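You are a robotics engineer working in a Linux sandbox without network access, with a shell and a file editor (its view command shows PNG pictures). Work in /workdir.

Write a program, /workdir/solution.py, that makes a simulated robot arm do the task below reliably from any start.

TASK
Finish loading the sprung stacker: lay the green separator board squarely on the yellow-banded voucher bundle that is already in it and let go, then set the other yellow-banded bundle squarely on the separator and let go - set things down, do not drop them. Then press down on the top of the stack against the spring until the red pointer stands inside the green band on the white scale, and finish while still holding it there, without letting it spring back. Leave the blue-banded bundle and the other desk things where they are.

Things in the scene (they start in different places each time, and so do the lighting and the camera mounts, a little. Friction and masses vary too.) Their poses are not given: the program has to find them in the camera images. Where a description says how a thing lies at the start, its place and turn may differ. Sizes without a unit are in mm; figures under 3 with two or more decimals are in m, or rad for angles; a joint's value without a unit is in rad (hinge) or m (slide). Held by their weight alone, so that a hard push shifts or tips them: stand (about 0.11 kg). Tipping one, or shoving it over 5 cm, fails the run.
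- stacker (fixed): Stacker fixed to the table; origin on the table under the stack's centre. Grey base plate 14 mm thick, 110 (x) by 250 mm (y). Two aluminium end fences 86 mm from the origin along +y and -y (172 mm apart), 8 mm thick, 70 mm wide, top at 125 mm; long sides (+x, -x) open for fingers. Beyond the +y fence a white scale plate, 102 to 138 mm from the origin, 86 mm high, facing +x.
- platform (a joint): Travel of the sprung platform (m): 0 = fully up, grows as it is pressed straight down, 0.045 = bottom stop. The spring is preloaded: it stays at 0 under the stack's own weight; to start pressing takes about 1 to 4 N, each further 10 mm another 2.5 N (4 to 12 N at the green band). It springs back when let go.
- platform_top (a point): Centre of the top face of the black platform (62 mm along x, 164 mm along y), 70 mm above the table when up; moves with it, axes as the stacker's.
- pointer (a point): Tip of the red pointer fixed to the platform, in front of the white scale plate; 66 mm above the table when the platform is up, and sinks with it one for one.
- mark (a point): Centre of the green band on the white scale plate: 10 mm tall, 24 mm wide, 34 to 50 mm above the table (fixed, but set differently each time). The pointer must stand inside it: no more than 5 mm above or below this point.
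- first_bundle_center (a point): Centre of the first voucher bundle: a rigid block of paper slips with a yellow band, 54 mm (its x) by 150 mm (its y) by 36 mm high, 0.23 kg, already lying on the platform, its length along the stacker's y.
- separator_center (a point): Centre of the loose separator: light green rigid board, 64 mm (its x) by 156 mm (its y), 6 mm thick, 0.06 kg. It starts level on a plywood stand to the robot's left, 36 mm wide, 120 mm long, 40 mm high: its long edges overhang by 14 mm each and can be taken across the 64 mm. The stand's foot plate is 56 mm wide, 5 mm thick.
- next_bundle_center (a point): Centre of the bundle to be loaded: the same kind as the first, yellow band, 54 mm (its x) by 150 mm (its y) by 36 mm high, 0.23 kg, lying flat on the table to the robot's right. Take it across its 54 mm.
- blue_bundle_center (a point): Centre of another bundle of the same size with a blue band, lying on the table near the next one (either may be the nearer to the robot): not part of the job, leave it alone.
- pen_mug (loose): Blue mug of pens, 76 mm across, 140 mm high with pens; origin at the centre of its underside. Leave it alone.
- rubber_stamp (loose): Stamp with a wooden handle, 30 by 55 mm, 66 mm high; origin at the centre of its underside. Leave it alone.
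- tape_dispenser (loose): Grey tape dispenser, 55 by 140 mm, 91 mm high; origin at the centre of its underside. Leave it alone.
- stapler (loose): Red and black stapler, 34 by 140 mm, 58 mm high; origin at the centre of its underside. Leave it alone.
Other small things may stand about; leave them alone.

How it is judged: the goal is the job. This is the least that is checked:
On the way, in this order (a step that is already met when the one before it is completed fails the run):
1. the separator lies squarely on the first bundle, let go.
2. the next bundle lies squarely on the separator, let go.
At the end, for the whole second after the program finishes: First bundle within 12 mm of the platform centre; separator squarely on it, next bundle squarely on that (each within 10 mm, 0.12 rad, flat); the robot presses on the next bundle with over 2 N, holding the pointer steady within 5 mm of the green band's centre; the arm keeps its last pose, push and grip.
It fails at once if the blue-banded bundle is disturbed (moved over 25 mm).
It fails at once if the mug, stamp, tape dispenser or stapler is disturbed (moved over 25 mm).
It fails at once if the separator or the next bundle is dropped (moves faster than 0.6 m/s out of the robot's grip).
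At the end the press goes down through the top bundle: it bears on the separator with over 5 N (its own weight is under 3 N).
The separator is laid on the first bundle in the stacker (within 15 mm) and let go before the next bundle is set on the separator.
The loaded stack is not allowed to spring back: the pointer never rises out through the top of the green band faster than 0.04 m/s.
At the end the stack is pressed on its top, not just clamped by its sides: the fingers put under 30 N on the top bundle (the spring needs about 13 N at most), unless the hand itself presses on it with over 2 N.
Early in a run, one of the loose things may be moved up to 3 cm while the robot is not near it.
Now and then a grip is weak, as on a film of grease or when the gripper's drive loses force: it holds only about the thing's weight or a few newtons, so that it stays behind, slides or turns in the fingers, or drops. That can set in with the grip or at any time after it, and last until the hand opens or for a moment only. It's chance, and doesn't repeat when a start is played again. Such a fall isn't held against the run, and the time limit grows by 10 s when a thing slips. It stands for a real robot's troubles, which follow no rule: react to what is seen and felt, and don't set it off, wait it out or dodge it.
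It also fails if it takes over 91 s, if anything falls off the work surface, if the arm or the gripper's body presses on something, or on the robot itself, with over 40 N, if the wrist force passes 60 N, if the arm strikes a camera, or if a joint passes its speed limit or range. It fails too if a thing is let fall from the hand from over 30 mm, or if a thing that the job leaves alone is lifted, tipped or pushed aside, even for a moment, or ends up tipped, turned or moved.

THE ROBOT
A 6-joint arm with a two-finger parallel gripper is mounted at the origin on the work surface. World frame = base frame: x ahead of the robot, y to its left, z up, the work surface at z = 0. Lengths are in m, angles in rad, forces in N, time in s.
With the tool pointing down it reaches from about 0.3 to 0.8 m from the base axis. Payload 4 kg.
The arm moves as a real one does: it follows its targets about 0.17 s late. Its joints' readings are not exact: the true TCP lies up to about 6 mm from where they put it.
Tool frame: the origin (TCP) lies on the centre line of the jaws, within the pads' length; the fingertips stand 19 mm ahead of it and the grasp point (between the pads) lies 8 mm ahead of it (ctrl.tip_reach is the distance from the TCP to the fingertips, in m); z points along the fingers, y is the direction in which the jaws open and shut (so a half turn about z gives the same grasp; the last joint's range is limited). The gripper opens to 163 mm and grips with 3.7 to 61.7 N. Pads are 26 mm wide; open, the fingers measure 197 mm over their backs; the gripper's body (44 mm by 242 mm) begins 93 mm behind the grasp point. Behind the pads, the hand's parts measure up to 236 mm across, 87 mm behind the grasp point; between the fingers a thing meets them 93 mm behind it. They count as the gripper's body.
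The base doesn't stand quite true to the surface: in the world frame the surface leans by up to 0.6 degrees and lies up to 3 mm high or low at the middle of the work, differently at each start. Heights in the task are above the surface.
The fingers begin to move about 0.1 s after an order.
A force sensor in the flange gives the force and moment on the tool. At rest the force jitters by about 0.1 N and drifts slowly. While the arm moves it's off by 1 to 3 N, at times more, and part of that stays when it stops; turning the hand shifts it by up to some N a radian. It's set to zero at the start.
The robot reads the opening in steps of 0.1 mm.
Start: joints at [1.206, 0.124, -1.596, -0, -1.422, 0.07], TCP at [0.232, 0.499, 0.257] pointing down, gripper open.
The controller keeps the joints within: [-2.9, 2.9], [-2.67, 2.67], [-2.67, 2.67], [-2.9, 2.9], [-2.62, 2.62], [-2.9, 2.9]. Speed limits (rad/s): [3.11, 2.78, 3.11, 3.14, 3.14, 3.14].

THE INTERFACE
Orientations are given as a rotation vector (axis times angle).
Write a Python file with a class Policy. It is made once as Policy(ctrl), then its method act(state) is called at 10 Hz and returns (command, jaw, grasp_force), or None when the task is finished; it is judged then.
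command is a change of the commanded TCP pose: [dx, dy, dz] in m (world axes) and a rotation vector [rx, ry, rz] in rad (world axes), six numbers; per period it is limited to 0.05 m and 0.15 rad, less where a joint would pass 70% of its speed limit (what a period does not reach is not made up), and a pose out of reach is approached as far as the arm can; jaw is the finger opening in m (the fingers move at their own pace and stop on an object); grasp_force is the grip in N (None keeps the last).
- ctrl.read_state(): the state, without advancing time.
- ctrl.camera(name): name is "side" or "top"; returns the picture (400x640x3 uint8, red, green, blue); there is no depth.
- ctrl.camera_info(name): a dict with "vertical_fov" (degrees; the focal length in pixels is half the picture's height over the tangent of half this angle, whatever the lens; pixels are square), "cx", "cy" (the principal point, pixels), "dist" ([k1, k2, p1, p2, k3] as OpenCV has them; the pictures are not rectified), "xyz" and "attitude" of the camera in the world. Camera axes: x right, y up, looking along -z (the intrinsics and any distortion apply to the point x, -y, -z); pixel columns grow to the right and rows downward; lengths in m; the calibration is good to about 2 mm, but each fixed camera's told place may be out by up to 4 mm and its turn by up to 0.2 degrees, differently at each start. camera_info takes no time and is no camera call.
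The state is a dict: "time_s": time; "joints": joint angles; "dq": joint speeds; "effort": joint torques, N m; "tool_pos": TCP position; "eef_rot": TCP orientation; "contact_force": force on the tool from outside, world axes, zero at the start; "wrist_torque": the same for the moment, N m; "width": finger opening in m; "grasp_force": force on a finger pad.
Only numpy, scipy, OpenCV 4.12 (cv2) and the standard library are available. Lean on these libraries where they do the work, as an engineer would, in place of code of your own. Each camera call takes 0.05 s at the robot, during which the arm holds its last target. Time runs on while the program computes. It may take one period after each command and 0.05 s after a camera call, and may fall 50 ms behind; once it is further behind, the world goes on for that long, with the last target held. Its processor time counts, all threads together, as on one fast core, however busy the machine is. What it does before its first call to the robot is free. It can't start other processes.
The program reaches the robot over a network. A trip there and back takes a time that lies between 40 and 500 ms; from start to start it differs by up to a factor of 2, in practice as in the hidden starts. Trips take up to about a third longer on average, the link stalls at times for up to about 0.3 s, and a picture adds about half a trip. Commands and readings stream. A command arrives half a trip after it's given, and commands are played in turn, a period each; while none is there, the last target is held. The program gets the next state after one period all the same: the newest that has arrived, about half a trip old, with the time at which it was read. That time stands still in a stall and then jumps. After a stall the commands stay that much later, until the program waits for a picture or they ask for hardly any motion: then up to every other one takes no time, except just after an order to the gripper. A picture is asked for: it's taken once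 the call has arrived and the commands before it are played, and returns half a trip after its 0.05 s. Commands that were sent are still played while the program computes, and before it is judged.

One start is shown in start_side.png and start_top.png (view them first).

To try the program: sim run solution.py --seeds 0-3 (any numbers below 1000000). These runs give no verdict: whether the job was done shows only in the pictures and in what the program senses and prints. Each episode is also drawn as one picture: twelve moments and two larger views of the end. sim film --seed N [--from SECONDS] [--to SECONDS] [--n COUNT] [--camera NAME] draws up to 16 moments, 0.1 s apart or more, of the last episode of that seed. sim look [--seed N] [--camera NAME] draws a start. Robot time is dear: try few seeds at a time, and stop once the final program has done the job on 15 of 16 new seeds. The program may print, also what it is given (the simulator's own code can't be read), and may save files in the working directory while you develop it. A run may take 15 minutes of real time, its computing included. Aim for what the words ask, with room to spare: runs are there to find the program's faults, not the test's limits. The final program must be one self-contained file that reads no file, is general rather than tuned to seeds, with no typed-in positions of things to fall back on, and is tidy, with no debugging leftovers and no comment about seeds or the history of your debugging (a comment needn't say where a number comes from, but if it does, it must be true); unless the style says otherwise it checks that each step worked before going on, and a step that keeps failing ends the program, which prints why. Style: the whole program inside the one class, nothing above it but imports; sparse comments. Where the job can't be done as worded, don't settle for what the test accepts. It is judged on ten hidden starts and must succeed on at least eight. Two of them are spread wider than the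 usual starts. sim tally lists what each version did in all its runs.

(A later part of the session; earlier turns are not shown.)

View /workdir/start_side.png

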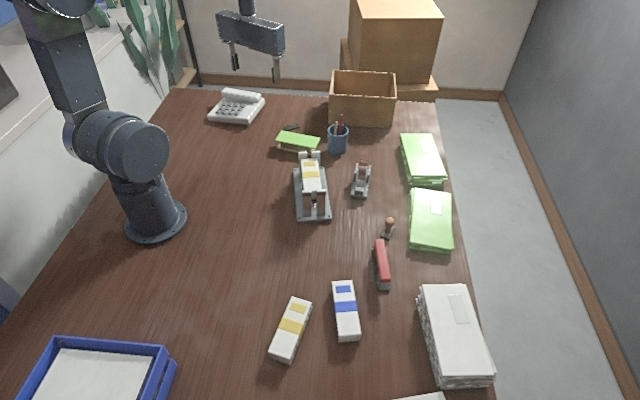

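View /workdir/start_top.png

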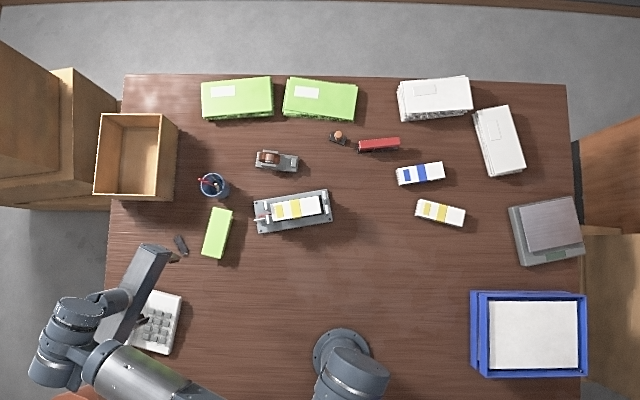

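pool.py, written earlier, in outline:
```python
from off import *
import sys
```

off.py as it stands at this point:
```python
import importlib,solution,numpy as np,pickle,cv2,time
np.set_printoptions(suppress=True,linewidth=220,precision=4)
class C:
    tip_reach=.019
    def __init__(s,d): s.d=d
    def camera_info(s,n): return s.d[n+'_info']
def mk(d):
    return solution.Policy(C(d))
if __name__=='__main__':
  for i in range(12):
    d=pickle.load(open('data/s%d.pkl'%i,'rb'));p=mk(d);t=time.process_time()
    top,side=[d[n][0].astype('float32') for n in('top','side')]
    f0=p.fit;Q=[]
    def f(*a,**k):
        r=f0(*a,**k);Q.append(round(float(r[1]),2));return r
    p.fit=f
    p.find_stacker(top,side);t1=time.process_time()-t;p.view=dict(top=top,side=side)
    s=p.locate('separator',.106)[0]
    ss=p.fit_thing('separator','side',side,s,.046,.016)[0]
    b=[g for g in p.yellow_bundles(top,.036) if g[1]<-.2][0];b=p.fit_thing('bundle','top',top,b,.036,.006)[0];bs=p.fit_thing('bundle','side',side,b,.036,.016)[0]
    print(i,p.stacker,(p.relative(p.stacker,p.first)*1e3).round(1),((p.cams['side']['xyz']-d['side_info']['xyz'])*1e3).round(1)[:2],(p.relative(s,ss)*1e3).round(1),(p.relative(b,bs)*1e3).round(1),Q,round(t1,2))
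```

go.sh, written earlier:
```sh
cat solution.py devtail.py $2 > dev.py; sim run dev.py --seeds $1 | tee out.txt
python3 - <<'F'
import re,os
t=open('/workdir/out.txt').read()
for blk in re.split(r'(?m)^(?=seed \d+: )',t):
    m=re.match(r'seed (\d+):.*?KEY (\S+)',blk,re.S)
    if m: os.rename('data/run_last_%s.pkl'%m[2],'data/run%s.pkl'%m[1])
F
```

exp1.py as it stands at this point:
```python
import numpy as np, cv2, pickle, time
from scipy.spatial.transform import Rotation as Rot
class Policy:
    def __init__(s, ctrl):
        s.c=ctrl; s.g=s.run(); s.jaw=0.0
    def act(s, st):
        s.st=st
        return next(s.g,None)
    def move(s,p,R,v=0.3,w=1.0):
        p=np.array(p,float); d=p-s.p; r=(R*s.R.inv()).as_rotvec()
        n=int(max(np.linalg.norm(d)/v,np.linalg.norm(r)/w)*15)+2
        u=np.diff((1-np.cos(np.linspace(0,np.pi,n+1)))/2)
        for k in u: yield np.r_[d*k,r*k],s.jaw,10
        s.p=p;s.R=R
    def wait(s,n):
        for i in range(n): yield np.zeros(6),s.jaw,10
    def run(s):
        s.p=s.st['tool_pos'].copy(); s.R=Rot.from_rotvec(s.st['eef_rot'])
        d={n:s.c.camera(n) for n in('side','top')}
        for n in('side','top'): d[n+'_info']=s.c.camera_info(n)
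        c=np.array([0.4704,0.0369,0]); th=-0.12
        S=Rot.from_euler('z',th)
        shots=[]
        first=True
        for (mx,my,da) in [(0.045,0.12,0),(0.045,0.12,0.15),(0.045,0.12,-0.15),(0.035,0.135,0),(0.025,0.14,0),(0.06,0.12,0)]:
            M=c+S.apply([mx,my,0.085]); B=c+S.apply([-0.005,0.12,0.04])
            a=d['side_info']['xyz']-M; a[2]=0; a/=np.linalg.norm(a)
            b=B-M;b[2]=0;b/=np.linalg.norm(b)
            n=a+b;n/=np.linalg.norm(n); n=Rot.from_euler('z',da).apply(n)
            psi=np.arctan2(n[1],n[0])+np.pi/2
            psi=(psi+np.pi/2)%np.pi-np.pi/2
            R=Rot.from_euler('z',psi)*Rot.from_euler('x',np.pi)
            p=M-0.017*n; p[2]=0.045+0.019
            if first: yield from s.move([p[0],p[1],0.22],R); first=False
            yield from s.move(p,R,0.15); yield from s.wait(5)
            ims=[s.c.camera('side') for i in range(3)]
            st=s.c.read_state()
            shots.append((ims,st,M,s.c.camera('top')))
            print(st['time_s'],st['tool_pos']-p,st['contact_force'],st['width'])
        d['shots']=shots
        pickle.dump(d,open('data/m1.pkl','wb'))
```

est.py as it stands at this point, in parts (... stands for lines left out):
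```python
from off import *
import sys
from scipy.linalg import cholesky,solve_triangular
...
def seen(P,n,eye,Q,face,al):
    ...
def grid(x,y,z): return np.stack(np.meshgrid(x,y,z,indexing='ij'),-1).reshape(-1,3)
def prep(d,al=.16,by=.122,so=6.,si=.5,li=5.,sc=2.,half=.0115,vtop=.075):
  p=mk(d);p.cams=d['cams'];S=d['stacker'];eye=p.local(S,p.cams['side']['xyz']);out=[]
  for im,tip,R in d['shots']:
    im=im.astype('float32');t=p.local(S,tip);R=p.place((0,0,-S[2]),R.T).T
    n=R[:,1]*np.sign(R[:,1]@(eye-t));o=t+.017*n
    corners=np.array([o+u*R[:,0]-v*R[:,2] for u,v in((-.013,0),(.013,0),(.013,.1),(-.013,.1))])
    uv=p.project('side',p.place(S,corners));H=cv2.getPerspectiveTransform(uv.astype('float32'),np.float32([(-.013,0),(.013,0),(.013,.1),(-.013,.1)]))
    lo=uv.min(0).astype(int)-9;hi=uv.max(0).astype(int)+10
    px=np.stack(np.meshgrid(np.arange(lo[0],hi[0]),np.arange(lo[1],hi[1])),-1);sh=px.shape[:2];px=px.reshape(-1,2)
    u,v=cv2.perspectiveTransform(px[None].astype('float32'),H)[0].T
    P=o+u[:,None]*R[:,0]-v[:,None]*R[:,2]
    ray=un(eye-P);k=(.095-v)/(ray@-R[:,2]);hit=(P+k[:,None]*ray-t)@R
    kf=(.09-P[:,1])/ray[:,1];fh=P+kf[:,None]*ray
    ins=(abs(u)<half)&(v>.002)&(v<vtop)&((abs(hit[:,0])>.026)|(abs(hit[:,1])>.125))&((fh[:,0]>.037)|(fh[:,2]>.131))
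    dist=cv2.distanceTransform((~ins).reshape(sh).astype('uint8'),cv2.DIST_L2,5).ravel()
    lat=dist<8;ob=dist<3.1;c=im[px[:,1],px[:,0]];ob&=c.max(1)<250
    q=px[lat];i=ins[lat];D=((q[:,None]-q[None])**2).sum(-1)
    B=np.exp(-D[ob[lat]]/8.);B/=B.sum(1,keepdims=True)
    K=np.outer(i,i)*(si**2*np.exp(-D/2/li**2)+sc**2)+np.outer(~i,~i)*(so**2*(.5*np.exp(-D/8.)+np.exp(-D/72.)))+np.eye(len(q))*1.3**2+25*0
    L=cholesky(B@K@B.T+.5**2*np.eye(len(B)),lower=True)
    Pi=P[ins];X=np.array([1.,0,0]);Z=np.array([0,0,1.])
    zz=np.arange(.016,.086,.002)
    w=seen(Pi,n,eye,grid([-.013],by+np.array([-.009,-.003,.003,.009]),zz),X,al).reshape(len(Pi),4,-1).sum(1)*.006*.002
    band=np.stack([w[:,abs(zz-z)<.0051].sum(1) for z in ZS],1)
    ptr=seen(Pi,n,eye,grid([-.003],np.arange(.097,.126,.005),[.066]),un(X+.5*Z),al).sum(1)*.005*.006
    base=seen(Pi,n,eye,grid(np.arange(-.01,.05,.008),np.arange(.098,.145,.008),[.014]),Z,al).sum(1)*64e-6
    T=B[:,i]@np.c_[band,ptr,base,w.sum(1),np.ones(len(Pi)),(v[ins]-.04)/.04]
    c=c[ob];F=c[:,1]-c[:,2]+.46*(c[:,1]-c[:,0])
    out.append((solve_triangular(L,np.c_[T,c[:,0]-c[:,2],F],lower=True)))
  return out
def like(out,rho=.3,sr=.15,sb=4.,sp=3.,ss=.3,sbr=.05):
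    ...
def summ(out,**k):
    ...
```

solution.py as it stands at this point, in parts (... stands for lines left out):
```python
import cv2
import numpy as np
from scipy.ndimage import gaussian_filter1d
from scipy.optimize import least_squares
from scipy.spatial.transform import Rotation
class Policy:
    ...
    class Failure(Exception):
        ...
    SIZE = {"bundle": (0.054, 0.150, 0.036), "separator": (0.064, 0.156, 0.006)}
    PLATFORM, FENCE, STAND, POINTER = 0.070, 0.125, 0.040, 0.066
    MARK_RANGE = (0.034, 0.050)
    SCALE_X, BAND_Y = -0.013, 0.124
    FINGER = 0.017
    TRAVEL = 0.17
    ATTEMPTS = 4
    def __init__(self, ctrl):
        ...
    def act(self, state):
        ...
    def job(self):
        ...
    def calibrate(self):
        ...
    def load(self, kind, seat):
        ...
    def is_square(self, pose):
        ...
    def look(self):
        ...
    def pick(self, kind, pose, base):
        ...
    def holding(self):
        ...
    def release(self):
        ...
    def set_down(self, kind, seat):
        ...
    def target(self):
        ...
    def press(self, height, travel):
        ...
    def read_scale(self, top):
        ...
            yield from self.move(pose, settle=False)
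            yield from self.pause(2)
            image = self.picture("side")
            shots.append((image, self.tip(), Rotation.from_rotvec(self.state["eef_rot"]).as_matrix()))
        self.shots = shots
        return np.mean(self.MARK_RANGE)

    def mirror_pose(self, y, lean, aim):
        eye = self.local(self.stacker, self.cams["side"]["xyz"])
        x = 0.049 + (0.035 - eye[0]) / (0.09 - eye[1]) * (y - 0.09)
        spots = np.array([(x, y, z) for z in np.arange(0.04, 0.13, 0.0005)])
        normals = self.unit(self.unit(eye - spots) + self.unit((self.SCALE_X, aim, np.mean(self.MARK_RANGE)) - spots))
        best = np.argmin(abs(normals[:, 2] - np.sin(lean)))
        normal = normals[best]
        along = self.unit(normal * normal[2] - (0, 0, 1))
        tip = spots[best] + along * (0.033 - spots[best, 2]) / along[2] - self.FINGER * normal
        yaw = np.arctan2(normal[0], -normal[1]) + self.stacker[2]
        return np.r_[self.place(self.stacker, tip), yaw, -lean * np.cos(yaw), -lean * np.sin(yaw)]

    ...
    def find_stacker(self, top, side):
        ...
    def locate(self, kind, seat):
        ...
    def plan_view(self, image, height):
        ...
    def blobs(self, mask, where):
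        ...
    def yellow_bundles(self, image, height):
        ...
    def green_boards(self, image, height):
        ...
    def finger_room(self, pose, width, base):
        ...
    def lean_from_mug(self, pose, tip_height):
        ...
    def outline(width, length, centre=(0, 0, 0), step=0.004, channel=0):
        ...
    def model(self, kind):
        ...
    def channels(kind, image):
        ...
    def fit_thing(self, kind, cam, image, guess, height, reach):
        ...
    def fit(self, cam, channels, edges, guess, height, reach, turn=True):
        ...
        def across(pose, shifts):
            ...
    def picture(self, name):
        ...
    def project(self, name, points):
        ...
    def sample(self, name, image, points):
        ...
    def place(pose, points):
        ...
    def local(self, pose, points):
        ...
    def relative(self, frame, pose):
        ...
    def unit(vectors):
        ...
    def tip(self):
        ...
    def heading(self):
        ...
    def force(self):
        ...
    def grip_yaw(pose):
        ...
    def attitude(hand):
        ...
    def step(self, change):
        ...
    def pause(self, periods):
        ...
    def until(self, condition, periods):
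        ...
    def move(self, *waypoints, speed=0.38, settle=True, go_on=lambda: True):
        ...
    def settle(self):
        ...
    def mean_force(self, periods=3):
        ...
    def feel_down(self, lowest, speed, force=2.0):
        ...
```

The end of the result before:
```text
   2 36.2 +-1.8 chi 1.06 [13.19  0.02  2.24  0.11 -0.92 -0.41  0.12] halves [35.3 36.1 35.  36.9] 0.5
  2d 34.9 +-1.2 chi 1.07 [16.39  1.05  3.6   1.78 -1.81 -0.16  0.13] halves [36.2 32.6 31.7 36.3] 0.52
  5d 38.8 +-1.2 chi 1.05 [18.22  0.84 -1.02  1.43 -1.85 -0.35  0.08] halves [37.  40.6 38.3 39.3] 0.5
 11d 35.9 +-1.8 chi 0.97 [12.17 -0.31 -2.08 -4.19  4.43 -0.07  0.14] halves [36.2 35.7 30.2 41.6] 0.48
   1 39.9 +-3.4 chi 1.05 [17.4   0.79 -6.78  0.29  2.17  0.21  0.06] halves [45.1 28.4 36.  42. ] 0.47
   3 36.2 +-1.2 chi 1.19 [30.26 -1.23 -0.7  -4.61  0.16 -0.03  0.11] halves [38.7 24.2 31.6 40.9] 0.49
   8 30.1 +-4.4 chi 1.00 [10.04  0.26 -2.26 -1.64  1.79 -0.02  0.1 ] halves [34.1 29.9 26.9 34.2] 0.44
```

```bash
cd /workdir; export OMP_NUM_THREADS=1 OPENBLAS_NUM_THREADS=1; cat > scan.py <<'E'
from est import *
from multiprocessing import Pool
np.set_printoptions(precision=1)
N=sys.argv[1].split(',');D=[pickle.load(open('data/run%s.pkl'%s,'rb')) for s in N]
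def f(k):
    O=[prep(d,**k) for d in D]
    return k,round(sum(like(o)[0][:,0].min() for o in O),1),np.array([summ(o)[0] for o in O]),np.array([summ(o)[2][0] for o in O]),np.array([summ(o[1::2])[0]-summ(o[::2])[0] for o in O])
if __name__=='__main__':
  with Pool(4) as P:
    for r in P.map(f,eval(sys.argv[2])): print(*r)
E
python3 scan.py 2,2d,5d,11d,1,3,8 "[dict(by=b,al=a) for a in(.08,.12,.16,.22) for b in (.116,.122,.128,.134)]"
```

```text
{'by': 0.116, 'al': 0.08} 21117.0 [35.8 33.4 40.2 34.9 42.7 33.1 29.6] [5.5 6.7 6.1 4.4 4.2 8.6 3.1] [ 1.5  4.7  1.3 11.  -9.1  7.7  6.3]
{'by': 0.122, 'al': 0.08} 21162.6 [34.9 33.1 38.7 34.7 40.1 33.3 29.6] [5.1 7.1 6.1 4.3 4.  7.6 3.5] [  1.1   4.    1.5  10.6 -10.    8.1   4.8]
{'by': 0.128, 'al': 0.08} 21174.0 [34.6 33.  39.1 35.8 38.9 34.6 29.7] [4.8 8.  6.1 4.3 5.  7.4 3.9] [ -0.1   3.7  -2.4   8.8 -13.9   7.4   4. ]
{'by': 0.134, 'al': 0.08} 21154.5 [34.5 33.1 40.4 37.  38.7 36.5 29.4] [4.8 9.1 6.9 4.7 6.5 8.  4.7] [  3.2   5.6  -8.1   9.7 -15.4   9.8   5.4]
{'by': 0.116, 'al': 0.12} 21107.5 [36.5 34.6 39.9 35.5 42.2 34.7 29.7] [ 9.6 11.1 11.4  7.7  9.3 18.5  5.8] [ 1.9  4.9  1.7 11.6 -4.4  8.4  7.7]
{'by': 0.122, 'al': 0.12} 21156.9 [35.4 34.  38.3 35.  39.1 34.5 29.6] [ 8.7 11.3 11.1  7.5  8.3 16.7  6.1] [ 1.5  4.2  1.5 11.  -5.6  8.5  6.2]
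{'by': 0.128, 'al': 0.12} 21177.7 [34.7 33.5 38.2 35.8 37.8 35.1 29.5] [ 8.2 12.4 11.6  7.5  9.7 16.8  6.6] [  0.5   3.9  -0.5   9.  -12.1   7.7   4.8]
{'by': 0.134, 'al': 0.12} 21166.8 [34.1 33.1 39.2 36.8 37.8 36.1 29. ] [ 8.4 13.8 12.1  7.9 11.5 17.8  7.7] [  2.4   5.4  -1.7   9.7 -17.4   9.3   3.7]
{'by': 0.116, 'al': 0.16} 21091.7 [37.5 35.8 40.2 36.7 43.  36.7 30.4] [15.1 17.3 19.5 12.2 22.  32.9  9.9] [ 2.3  5.3  1.4 12.3  1.3  9.2  8.4]
{'by': 0.122, 'al': 0.16} 21150.6 [36.2 34.9 38.8 35.9 39.9 36.2 30.1] [13.2 16.4 18.2 12.2 17.4 30.3 10. ] [ 1.9  4.6  1.  11.4  6.   9.3  7.2]
{'by': 0.128, 'al': 0.16} 21180.7 [35.1 34.1 38.2 36.2 38.  36.1 29.8] [13.  17.9 19.3 12.  17.  30.1 10.3] [ 1.1  4.3 -0.   9.6  3.5  8.8  5.8]
{'by': 0.134, 'al': 0.16} 21186.2 [34.2 33.4 38.5 36.8 37.2 36.5 29.1] [13.3 20.  20.6 12.4 18.1 31.4 11.9] [ 2.5  5.3 -0.3 10.  -3.4 10.   3.7]
{'by': 0.116, 'al': 0.22} 21087.4 [39.2 37.7 41.8 39.  46.5 40.1 32.2] [26.7 30.4 39.2 22.7 58.4 67.6 18.7] [ 2.5  5.7  0.8 13.4  3.9 10.4  9. ]
{'by': 0.122, 'al': 0.22} 21153.2 [37.6 36.5 40.2 37.8 43.1 39.  31.4] [22.7 27.8 34.8 21.  42.6 60.9 17.7] [ 2.4  5.2  0.5 12.3  3.6 10.8  8.3]
{'by': 0.128, 'al': 0.22} 21202.3 [36.2 35.3 39.2 37.4 39.9 38.1 30.7] [21.5 29.3 36.2 21.3 31.4 55.3 18.6] [ 2.2  5.   0.1 10.9  3.6 10.8  7.1]
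{'by': 0.134, 'al': 0.22} 21227.5 [34.7 34.  38.6 37.1 37.3 37.4 29.7] [23.1 31.5 37.4 22.1 26.9 56.5 20.3] [ 3.3  5.5  0.1 10.8  2.7 11.6  5.1]
```

```bash
cd /workdir; cat > x_raster.py <<'E'

Dev=Policy
class Policy(Dev):
    def job(self):
        self.goal = np.r_[self.tip(), self.heading(), 0, 0]
        top, side = self.picture("top"), self.picture("side")
        self.find_stacker(top, side)
        yield from self.calibrate()
        A=np.arange(0.094,0.151,0.007)
        poses=[self.mirror_pose(0.138,l,a) for l,aa in((0.1,A),(0.22,A[::-1]),(0.33,A)) for a in aa]
        clear, above = self.goal.copy(), poses[0].copy()
        clear[2] = above[2] = self.FENCE + 0.025
        yield from self.move(clear, above, poses[0], speed=0.25)
        self.shots=[]
        for pose in poses:
            yield from self.move(pose, settle=False)
            yield from self.pause(3)
            image = self.picture("side")
            self.shots.append((image, self.tip(), Rotation.from_rotvec(self.state["eef_rot"]).as_matrix()))
E
for s in 3 5; do cp data/run$s.pkl data/run${s}a.pkl 2>/dev/null; done; bash go.sh 3,5 x_raster.py | grep -v fit; mv data/run3.pkl data/run3r.pkl;mv data/run5.pkl data/run5r.pkl; mv data/run3a.pkl data/run3.pkl
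cat > map.py <<'E'
from pool import *
cm=lambda x:cv2.applyColorMap(np.clip(x,0,255).astype('uint8'),cv2.COLORMAP_JET)
rows=[]
for sd in sys.argv[1:]:
  d=pickle.load(open('data/run%s.pkl'%sd,'rb'));out,eye=samples(d);T=[]
  for g in range(3):
    sub=out[9*g:9*g+9]
    H=np.vstack([x[3][2:,1:5].reshape(-1,3) for x in sub]);o=np.vstack([x[0][2:,1:5].reshape(-1,3) for x in sub])
    y,z=np.meshgrid(np.arange(.08,.16,.0004),np.arange(.1,0,-.0004))
    y,z=y[::5,::5],z[::5,::5]
    W=np.exp(-((y[...,None]-H[:,1])**2+(z[...,None]-H[:,2])**2)/2/.0025**2);s=W.sum(-1)
    m=(W@o)/(s[...,None]+1e-9);F=m[...,1]-m[...,2]+.46*(m[...,1]-m[...,0]);ok=s>.3
    if g==0:f0,l0,b0=np.median(F[ok]),np.median(m[ok]),np.median((m[...,0]-m[...,2])[ok])
    col=[]
    for v in(128+(F-f0)*35,128+(m.mean(-1)-l0)*5,128+(m[...,0]-m[...,2]-b0)*12):
        a=cm(v);a[~ok]=0;a=cv2.resize(a,None,fx=7,fy=7,interpolation=cv2.INTER_NEAREST)
        q=lambda y,z:(int((y-80)*3.5+3),int((100-z)*3.5+3))
        cv2.rectangle(a,q(102,86),q(138,14),(255,255,255));cv2.rectangle(a,q(108,47),q(132,37),(0,0,0));col.append(a)
    T.append(np.vstack(col))
  rows.append(np.hstack(T))
cv2.imwrite('z.png',np.hstack(rows))
E
python3 map.py 3r 5r
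```

View /workdir/z.png

```text
seed 3: ran (30.96 s, 0.23 s of it while the program computed)
  peaks (forces smoothed over 0.04 s; joint_speed as a share of its limit): {'wrist_N': 6.42, 'joint_speed': 0.26}
  printed:
    5.9 feel_down -> 0.1005 
    8.3 calibrate -> None [-1.3  0.2 -5.5]
    KEY 1.1837
seed 5: ran (30.27 s, 0.24 s of it while the program computed)
  peaks (forces smoothed over 0.04 s; joint_speed as a share of its limit): {'wrist_N': 6.82, 'joint_speed': 0.28}
  printed:
    5.8 feel_down -> 0.1021 
    8.0 calibrate -> None [ 1.2 -1.2 -3.9]
    KEY 1.2276
seed 3 drawn, picture: /workdir/pics/film_27_3.png
seed 5 drawn, picture: /workdir/pics/film_27_5.png
2 run
```

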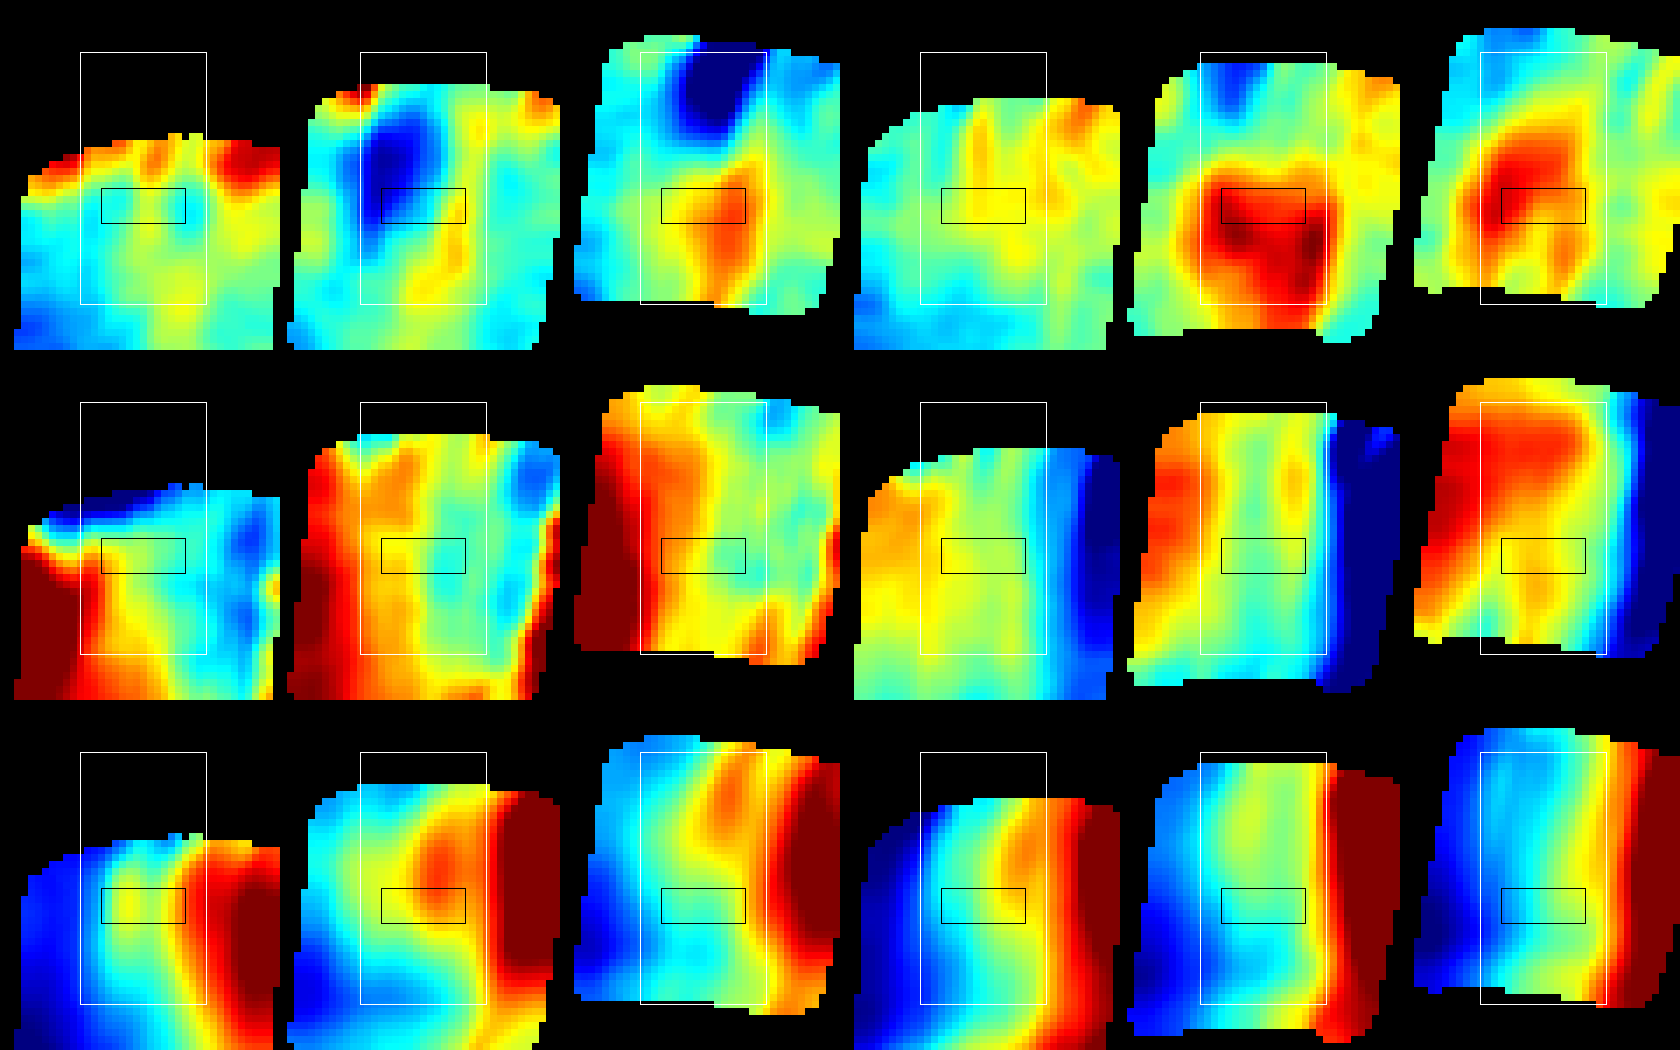

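```bash
cd /workdir; export OMP_NUM_THREADS=1 OPENBLAS_NUM_THREADS=1; python3 - <<'E'
from off import *
np.set_printoptions(precision=2)
d=pickle.load(open('data/m1.pkl','rb'));p=mk(d)
Ff=lambda c:c[...,1]-c[...,2]+.46*(c[...,1]-c[...,0])
for ims,st,M,_ in d['shots'][:4]:
    u,v=p.project('side',M).round().astype(int)
    print([Ff(i[v-4:v+4,u+1:u+5].astype(float)).mean().round(2) for i in ims],[i[v-4:v+4,u+1:u+5].mean().round(1) for i in ims])
d=pickle.load(open('data/run5d.pkl','rb'));p=mk(d)
u,v=p.project('side',p.place(d['stacker'],[.02,.09,.1])).round().astype(int)
print(np.array([Ff(i[v-3:v+3,u-2:u+3].astype(float)).mean() for i in d['direct']]),np.array([Ff(i[300:306,100:105].astype(float)).mean() for i in d['direct']]))
d=pickle.load(open('data/run5r.pkl','rb'))
u,v=p.project('side',p.place(d['stacker'],[.02,-.09,.07])).round().astype(int)
print(np.array([Ff(i[0][v-3:v+3,u-2:u+3].astype(float)).mean() for i in d['shots']]))
E
python3 - <<'E'
t=open('/workdir/est.py').read()
t=t.replace("vtop=.075):","vtop=.075,sd=0.01,sel=None,mix=1.):").replace("in d['shots']:","in (d['shots'] if sel is None else d['shots'][sel]):")
t=t.replace("    T=B[:,i]@np.c_","    G=np.exp(-D[np.ix_(i,i)]/2/sd**2);G/=G.sum(1,keepdims=True);G=mix*G+(1-mix)*np.eye(len(G))\n    T=B[:,i]@G@np.c_")
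t=t.replace("    L=cholesky(B@K@B.T+.5**2*np.eye(len(B)),lower=True)","    L=cholesky(B@K@B.T+.5**2*np.eye(len(B)),lower=True);LD.append(2*np.log(np.diag(L)).sum())").replace("def seen(","LD=[]\ndef seen(").replace("np.eye(len(q))*1.3**2+25*0","np.eye(len(q))*wn**2+25").replace("mix=1.):","mix=1.,wn=1.3):")
open('/workdir/est.py','w').write(t)
t=open('/workdir/scan.py').read()
t=t.replace("    O=[","    LD.clear();O=[").replace("for o in O),1)","for o in O)+sum(LD),1)")
open('/workdir/scan.py','w').write(t)
E
python3 scan.py 3r,5r,2d,5d,11d,1,3 "[dict(by=.12,al=.11,sd=s,sc=c,si=i,li=l) for s,c,i,l in [(.01,2,.5,5),(2,2,.5,5),(4,2,.5,5),(2,.7,.5,5),(2,.7,1,5),(2,.7,1,8),(2,.3,1,5),(2,.7,1,3),(2,.7,1.6,6),(.01,.7,1,5),(4,.7,1,5),(6,.7,1,5)]]"
```

```text
[np.float64(0.44), np.float64(0.88), np.float64(0.49)] [np.float64(97.9), np.float64(91.1), np.float64(92.1)]
[np.float64(-0.36), np.float64(-0.05), np.float64(0.14)] [np.float64(103.4), np.float64(102.3), np.float64(102.8)]
[np.float64(1.37), np.float64(0.53), np.float64(0.52)] [np.float64(81.0), np.float64(80.0), np.float64(78.7)]
[np.float64(1.46), np.float64(1.98), np.float64(1.68)] [np.float64(116.7), np.float64(116.7), np.float64(116.3)]
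[8.62 8.69 8.45 8.82 8.52 8.26 8.77 8.9 ] [-0.25  0.38  0.07  0.18  0.1   0.46  0.05  0.12]
[1.28 0.99 0.71 1.16 0.61 1.16 0.79 0.57 0.84 0.95 0.68 1.11 1.11 0.97 1.1  1.26 0.31 0.98 1.09 1.01 0.98 0.6  0.9  0.93 0.84 0.83 1.22]
{'by': 0.12, 'al': 0.11, 'sd': 0.01, 'sc': 2, 'si': 0.5, 'li': 5} 6150.1 [32.8 43.  33.9 38.8 35.  40.3 34.1] [12.9  6.1  9.9  9.7  6.7  6.9 14.3] [-14.5   3.5   4.5   2.   11.1  -7.5   8.4]
{'by': 0.12, 'al': 0.11, 'sd': 2, 'sc': 2, 'si': 0.5, 'li': 5} 6055.0 [34.9 39.9 34.1 38.3 35.1 37.5 34.5] [23.4 13.  15.5 17.7 11.5  9.6 22.7] [-14.7   4.6   4.    0.5  10.6   9.    8. ]
{'by': 0.12, 'al': 0.11, 'sd': 4, 'sc': 2, 'si': 0.5, 'li': 5} 5985.1 [35.7 39.3 33.6 39.4 36.1 37.4 35.7] [51.3 32.3 28.4 43.2 21.4 21.6 46.4] [-7.3  1.2  4.1 -1.7 10.9  7.7  7.1]
{'by': 0.12, 'al': 0.11, 'sd': 2, 'sc': 0.7, 'si': 0.5, 'li': 5} 6017.6 [34.9 39.9 34.1 38.2 35.1 37.6 34.5] [23.3 12.9 15.4 17.7 11.5  9.6 22.7] [-14.7   4.6   4.    0.5  10.6   9.    7.9]
{'by': 0.12, 'al': 0.11, 'sd': 2, 'sc': 0.7, 'si': 1, 'li': 5} 5577.8 [32.3 38.3 34.1 37.5 34.7 36.  34.2] [20.8 12.3 15.5 16.6 10.6 10.9 21.6] [-12.9   8.1   4.6   0.9  10.8   1.1   8.2]
{'by': 0.12, 'al': 0.11, 'sd': 2, 'sc': 0.7, 'si': 1, 'li': 8} 5764.1 [36.6 40.3 34.1 38.2 35.  36.7 34.9] [18.9 12.  15.3 17.  11.1 11.2 21.1] [-15.4   5.2   4.    0.6  10.7   6.4   8.3]
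{'by': 0.12, 'al': 0.11, 'sd': 2, 'sc': 0.3, 'si': 1, 'li': 5} 5572.8 [32.3 38.3 34.1 37.5 34.7 36.  34.2] [20.8 12.3 15.5 16.6 10.6 10.9 21.6] [-12.9   8.1   4.6   0.9  10.8   1.1   8.2]
{'by': 0.12, 'al': 0.11, 'sd': 2, 'sc': 0.7, 'si': 1, 'li': 3} 5540.4 [32.5 36.7 34.  37.1 34.5 36.1 33.9] [25.6 13.8 15.8 17.6 10.5 10.3 23.3] [-10.2   7.2   4.9   0.4  10.7  -4.9   7.5]
{'by': 0.12, 'al': 0.11, 'sd': 2, 'sc': 0.7, 'si': 1.6, 'li': 6} 5466.9 [30.3 36.8 34.1 37.3 34.7 35.5 34.1] [17.7 10.4 15.3 15.3 10.4 12.9 20.3] [-12.7   8.7   4.9   1.3  10.6  -0.3   8.6]
{'by': 0.12, 'al': 0.11, 'sd': 0.01, 'sc': 0.7, 'si': 1, 'li': 5} 5635.9 [27.5 41.1 33.8 38.1 35.  39.  33.9] [10.8  5.2  9.3  8.   6.   7.5 13. ] [-12.6   7.1   5.2   3.3  11.3  -9.3   8.4]
{'by': 0.12, 'al': 0.11, 'sd': 4, 'sc': 0.7, 'si': 1, 'li': 5} 5536.8 [34.4 38.5 33.9 38.5 34.9 36.9 35.2] [45.3 31.9 29.3 40.2 21.3 26.6 45.3] [-10.2   2.4   4.9  -1.4  10.4  -0.3   6.9]
{'by': 0.12, 'al': 0.11, 'sd': 6, 'sc': 0.7, 'si': 1, 'li': 5} 5617.0 [30.5 38.  32.9 39.7 34.3 40.7 34.2] [64.2 50.8 45.4 73.5 31.7 59.4 61.6] [-7.1 -0.4  4.6 -2.5  8.2 -1.9  4.4]
```

```bash
cd /workdir; export OMP_NUM_THREADS=1 OPENBLAS_NUM_THREADS=1; python3 - <<'E'
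t=open('solution.py').read()
t=t.replace("def mirror_pose(self, y, lean, aim):","def mirror_pose(self, y, lean, aim, height=0.033, gap=0.049):").replace("x = 0.049 + (","x = gap + (").replace("(0.033 - spots","(height - spots")
open('solution.py','w').write(t)
E
cat > fisher.py <<'E'
from est import *
from scipy.optimize import brentq
from multiprocessing import Pool
np.set_printoptions(precision=2)
def emax(h,c=.098): return brentq(lambda e:h+.104*np.cos(e)-.138*np.sin(e)-c,-.5,1)
def f(a):
  name,L=a;r=[]
  for sd in('5d','3','1'):
    d=pickle.load(open('data/run%s.pkl'%sd,'rb'));p=mk(d);p.cams=d['cams'];p.stacker=d['stacker']
    H=[p.mirror_pose(*x) for x in L];d['shots']=[(np.zeros((400,640,3)),h[:3],p.attitude(h).as_matrix()) for h in H]
    o=prep(d,by=.12,al=.11,sd=3.5,sc=.5,si=.8,li=4);k=11;M=np.vstack(o);nz=len(ZS);ptr,base,pl,one,sl,br,F=M[:,nz:].T
    A=np.c_[(M[:,k+1]-M[:,k-1])/4*30,M[:,k]-.3*ptr,ptr,base,pl,one,sl];pr=np.array([0,1/50,1/5,1/4,1/3,1/5,1/.3])
    r.append(np.linalg.inv(A.T@A*12/len(L)+np.diag(pr**2))[0,0]**.5)
  return name,np.array(r)
C={}
for e in(.1,.22,.33,.45): C['fixed e=%g'%e]=[(.135,e,.12,.03)]*2
for y in(.12,.135,.15):
  for g in(.043,.049): C['path y=%g gap=%g'%(y,g)]=[(y,emax(h),.12,h,g) for h in(.03,.037,.044,.051,.058)]
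C['path low']=[(.135,emax(h),.12,h) for h in(.03,.035,.04,.045)]
C['path mid']=[(.135,emax(h),.12,h) for h in(.04,.045,.05,.055)]
C['e.33 sweep']=[(.135,.33,.12,h) for h in(.03,.037,.044,.051,.058)]
C['e.45 sweep']=[(.135,.45,.12,h) for h in(.03,.035,.04,.045,.05)]
C['e.22 sweep']=[(.135,.22,.12,h) for h in(.03,.045,.055,.065,.075)]
with Pool(4) as P:
  for r in P.map(f,list(C.items())): print(*r)
E
python3 fisher.py
```

```text
fixed e=0.1 [ 1.88 14.03 25.39]
fixed e=0.22 [1.53 1.69 2.13]
fixed e=0.33 [1.14 1.56 1.91]
fixed e=0.45 [1.16 1.43 2.06]
path y=0.12 gap=0.043 [1.45 1.58 1.77]
path y=0.12 gap=0.049 [1.48 1.48 1.7 ]
path y=0.135 gap=0.043 [1.48 1.68 2.07]
path y=0.135 gap=0.049 [1.39 1.65 2.01]
path y=0.15 gap=0.043 [1.9  2.15 2.68]
path y=0.15 gap=0.049 [1.65 2.02 2.51]
path low [1.34 1.52 1.89]
path mid [1.45 1.65 2.04]
e.33 sweep [1.27 1.59 1.9 ]
e.45 sweep [1.45 1.82 2.55]
e.22 sweep [1.57 1.84 2.23]
```

```bash
cd /workdir; python3 - <<'E'
from off import *
d=pickle.load(open('data/run8.pkl','rb'))
for st,g in d['log']:
    t=st['time_s']
    if 25.4<t<27.5 or 39.7<t<42.8: print('%.2f w%.4f gf%.1f z%.4f goal%.4f fz%.1f dq%.3f'%(t,st['width'],st['grasp_force'],st['tool_pos'][2]-.019-d['offset'][2],g[2],st['contact_force'][2],abs(st['dq']).max()),st['wrist_torque'].round(2))
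T=[]
for i in range(12):
    d=pickle.load(open('data/s%d.pkl'%i,'rb'));p=mk(d);top=d['top'][0].astype('float32')
    plan,w=p.plan_view(top,0);r,g,b=cv2.split(cv2.GaussianBlur(plan,(0,0),1))
    s=(r-b)/(r+g+b+1);s0=np.median(s[90:280,130:530]);m=(s<.4*s0)|(g>r)|(g<.62*r)
    a=plan[...,::-1].copy();a[m]=a[m]*.5+(128,0,128);T.append(a[::-1,::-1][:,40:].astype('uint8'))
cv2.imwrite('z.png',np.vstack([np.hstack(T[i:i+3]) for i in (0,3,6,9)]))
d=pickle.load(open('data/s5.pkl','rb'));p=mk(d);T=[]
for c,hs in(((.83,.08),(.02,.03,.04,.05)),((.1,-.5),(.06,.09,.12,.15))):
  for h in hs:
    y,x=np.meshgrid(np.arange(.2,-.2,-.001)+c[1],np.arange(.2,-.2,-.001)+c[0]);P=np.dstack([x,y,x*0+h])
    a,b=[p.sample(n,d[n][0],P).mean(-1) for n in('top','side')];T.append(np.dstack([a,a,b]))
cv2.imwrite('z2.png',np.vstack([np.hstack(T[:4]),np.hstack(T[4:])]))
E
```

View /workdir/z.png

View /workdir/z2.png

```text
25.46 w0.0800 gf0.0 z0.0316 goal0.0330 fz-0.0 dq0.004 [ 0.01  0.01 -0.09]
25.56 w0.0800 gf0.0 z0.0316 goal0.0330 fz0.3 dq0.002 [ 0.01 -0.   -0.07]
25.66 w0.0800 gf0.0 z0.0316 goal0.0330 fz-0.3 dq0.002 [ 0.01 -0.   -0.07]
25.76 w0.0800 gf0.0 z0.0316 goal0.0330 fz-0.4 dq0.002 [ 0.01  0.01 -0.07]
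25.86 w0.0800 gf0.0 z0.0316 goal0.0330 fz0.3 dq0.001 [ 0.01  0.   -0.08]
25.95 w0.0720 gf0.0 z0.0315 goal0.0330 fz0.3 dq0.006 [ 0.01  0.   -0.08]
26.05 w0.0637 gf30.0 z0.0313 goal0.0330 fz10.9 dq0.002 [-0.28  0.32 -0.08]
26.06 w0.0637 gf30.0 z0.0313 goal0.0313 fz11.4 dq0.001 [-0.25  0.34 -0.09]
26.26 w0.0639 gf2.8 z0.0310 goal0.0409 fz-0.1 dq0.006 [ 0.04  0.   -0.07]
26.35 w0.0639 gf2.0 z0.0308 goal0.0601 fz0.5 dq0.004 [ 0.04 -0.01 -0.09]
26.45 w0.0639 gf2.0 z0.0307 goal0.0888 fz0.4 dq0.002 [ 0.04 -0.   -0.08]
26.55 w0.0639 gf2.0 z0.0311 goal0.1175 fz-0.7 dq0.102 [ 0.05 -0.02 -0.08]
26.66 w0.0639 gf2.0 z0.0395 goal0.1367 fz-1.7 dq0.278 [ 0.02  0.01 -0.08]
26.76 w0.0386 gf0.0 z0.0597 goal0.1463 fz-0.0 dq0.428 [ 0.01  0.   -0.08]
26.85 w0.0078 gf0.0 z0.0848 goal0.1463 fz-0.2 dq0.493 [ 0.01 -0.01 -0.08]
26.95 w0.0010 gf0.0 z0.1126 goal0.1463 fz1.0 dq0.413 [ 0.04  0.   -0.08]
27.05 w0.0005 gf0.0 z0.1333 goal0.1463 fz0.6 dq0.294 [ 0.05  0.01 -0.07]
27.15 w0.0005 gf0.0 z0.1442 goal0.1463 fz0.9 dq0.154 [-0.03 -0.01 -0.09]
27.25 w0.0005 gf0.0 z0.1469 goal0.1463 fz0.3 dq0.057 [-0.02 -0.01 -0.08]
27.35 w0.0005 gf0.0 z0.1469 goal0.1463 fz-0.1 dq0.018 [-0.01  0.01 -0.08]
27.45 w0.0005 gf0.0 z0.1469 goal0.1713 fz-0.6 dq0.006 [ 0.01  0.   -0.08]
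39.71 w0.0637 gf30.0 z0.1006 goal0.0959 fz-0.4 dq0.027 [0.01 0.01 0.04]
39.80 w0.0637 gf30.0 z0.0992 goal0.0944 fz-0.0 dq0.027 [-0.01  0.02  0.04]
39.80 w0.0637 gf30.0 z0.0992 goal0.0929 fz-0.0 dq0.027 [-0.01  0.02  0.04]
40.01 w0.0637 gf30.0 z0.0967 goal0.0914 fz5.4 dq0.028 [-0.26  0.44  0.03]
40.10 w0.0637 gf30.0 z0.0956 goal0.0925 fz5.3 dq0.014 [-0.25  0.33  0.03]
40.21 w0.0637 gf30.0 z0.0948 goal0.0947 fz6.4 dq0.019 [-0.28  0.5   0.03]
40.30 w0.0637 gf30.0 z0.0937 goal0.0969 fz6.2 dq0.023 [-0.27  0.48  0.03]
40.40 w0.0637 gf30.0 z0.0930 goal0.0980 fz6.0 dq0.002 [-0.23  0.3   0.03]
40.49 w0.0637 gf30.0 z0.0930 goal0.0980 fz6.4 dq0.001 [-0.24  0.31  0.03]
40.60 w0.0637 gf30.0 z0.0930 goal0.0980 fz5.9 dq0.011 [-0.07 -0.22  0.04]
40.70 w0.0637 gf30.0 z0.0933 goal0.0980 fz5.3 dq0.029 [-0.08 -0.23  0.06]
40.80 w0.0637 gf30.0 z0.0942 goal0.0980 fz5.5 dq0.016 [-0.14 -0.09  0.05]
40.91 w0.0637 gf30.0 z0.0946 goal0.0980 fz5.4 dq0.001 [-0.13 -0.1   0.06]
41.00 w0.0637 gf30.0 z0.0946 goal0.0980 fz5.5 dq0.001 [-0.12 -0.13  0.07]
41.11 w0.0637 gf30.0 z0.0946 goal0.0980 fz5.3 dq0.001 [-0.11 -0.15  0.07]
41.20 w0.0637 gf30.0 z0.0946 goal0.0980 fz5.4 dq0.001 [-0.12 -0.14  0.07]
41.31 w0.0637 gf30.0 z0.0946 goal0.0980 fz5.5 dq0.003 [-0.11 -0.14  0.07]
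41.41 w0.0637 gf30.0 z0.0946 goal0.0980 fz6.1 dq0.002 [-0.12 -0.14  0.06]
41.51 w0.0637 gf30.0 z0.0946 goal0.0980 fz5.3 dq0.002 [-0.11 -0.14  0.06]
41.60 w0.0637 gf30.0 z0.0946 goal0.0980 fz5.8 dq0.001 [-0.12 -0.14  0.06]
41.70 w0.0637 gf30.0 z0.0946 goal0.0980 fz5.9 dq0.001 [-0.11 -0.13  0.07]
41.80 w0.0637 gf30.0 z0.0946 goal0.0980 fz5.8 dq0.001 [-0.12 -0.15  0.07]
41.90 w0.0637 gf30.0 z0.0946 goal0.0980 fz5.5 dq0.002 [-0.11 -0.15  0.07]
42.01 w0.0637 gf30.0 z0.0955 goal0.0980 fz4.2 dq0.044 [-0.13 -0.24  0.12]
42.10 w0.0637 gf30.0 z0.0975 goal0.0980 fz4.3 dq0.050 [-0.27  0.12  0.09]
42.21 w0.0637 gf30.0 z0.0994 goal0.0980 fz-0.3 dq0.012 [ 0.01 -0.01  0.05]
42.30 w0.0637 gf30.0 z0.1000 goal0.0994 fz-0.7 dq0.011 [0.   0.01 0.05]
42.40 w0.0637 gf30.0 z0.1006 goal0.0994 fz-0.5 dq0.009 [ 0.   -0.    0.05]
42.50 w0.0704 gf0.0 z0.1012 goal0.0994 fz-0.5 dq0.006 [0.02 0.01 0.04]
42.60 w0.0804 gf0.0 z0.1016 goal0.0994 fz-0.2 dq0.002 [0.01 0.01 0.03]
42.69 w0.0817 gf0.0 z0.1017 goal0.1170 fz0.1 dq0.002 [ 0.01 -0.01  0.04]
[ WARN:0@2.083] global loadsave.cpp:1063 imwrite_ Unsupported depth image for selected encoder is fallbacked to CV_8U.
```

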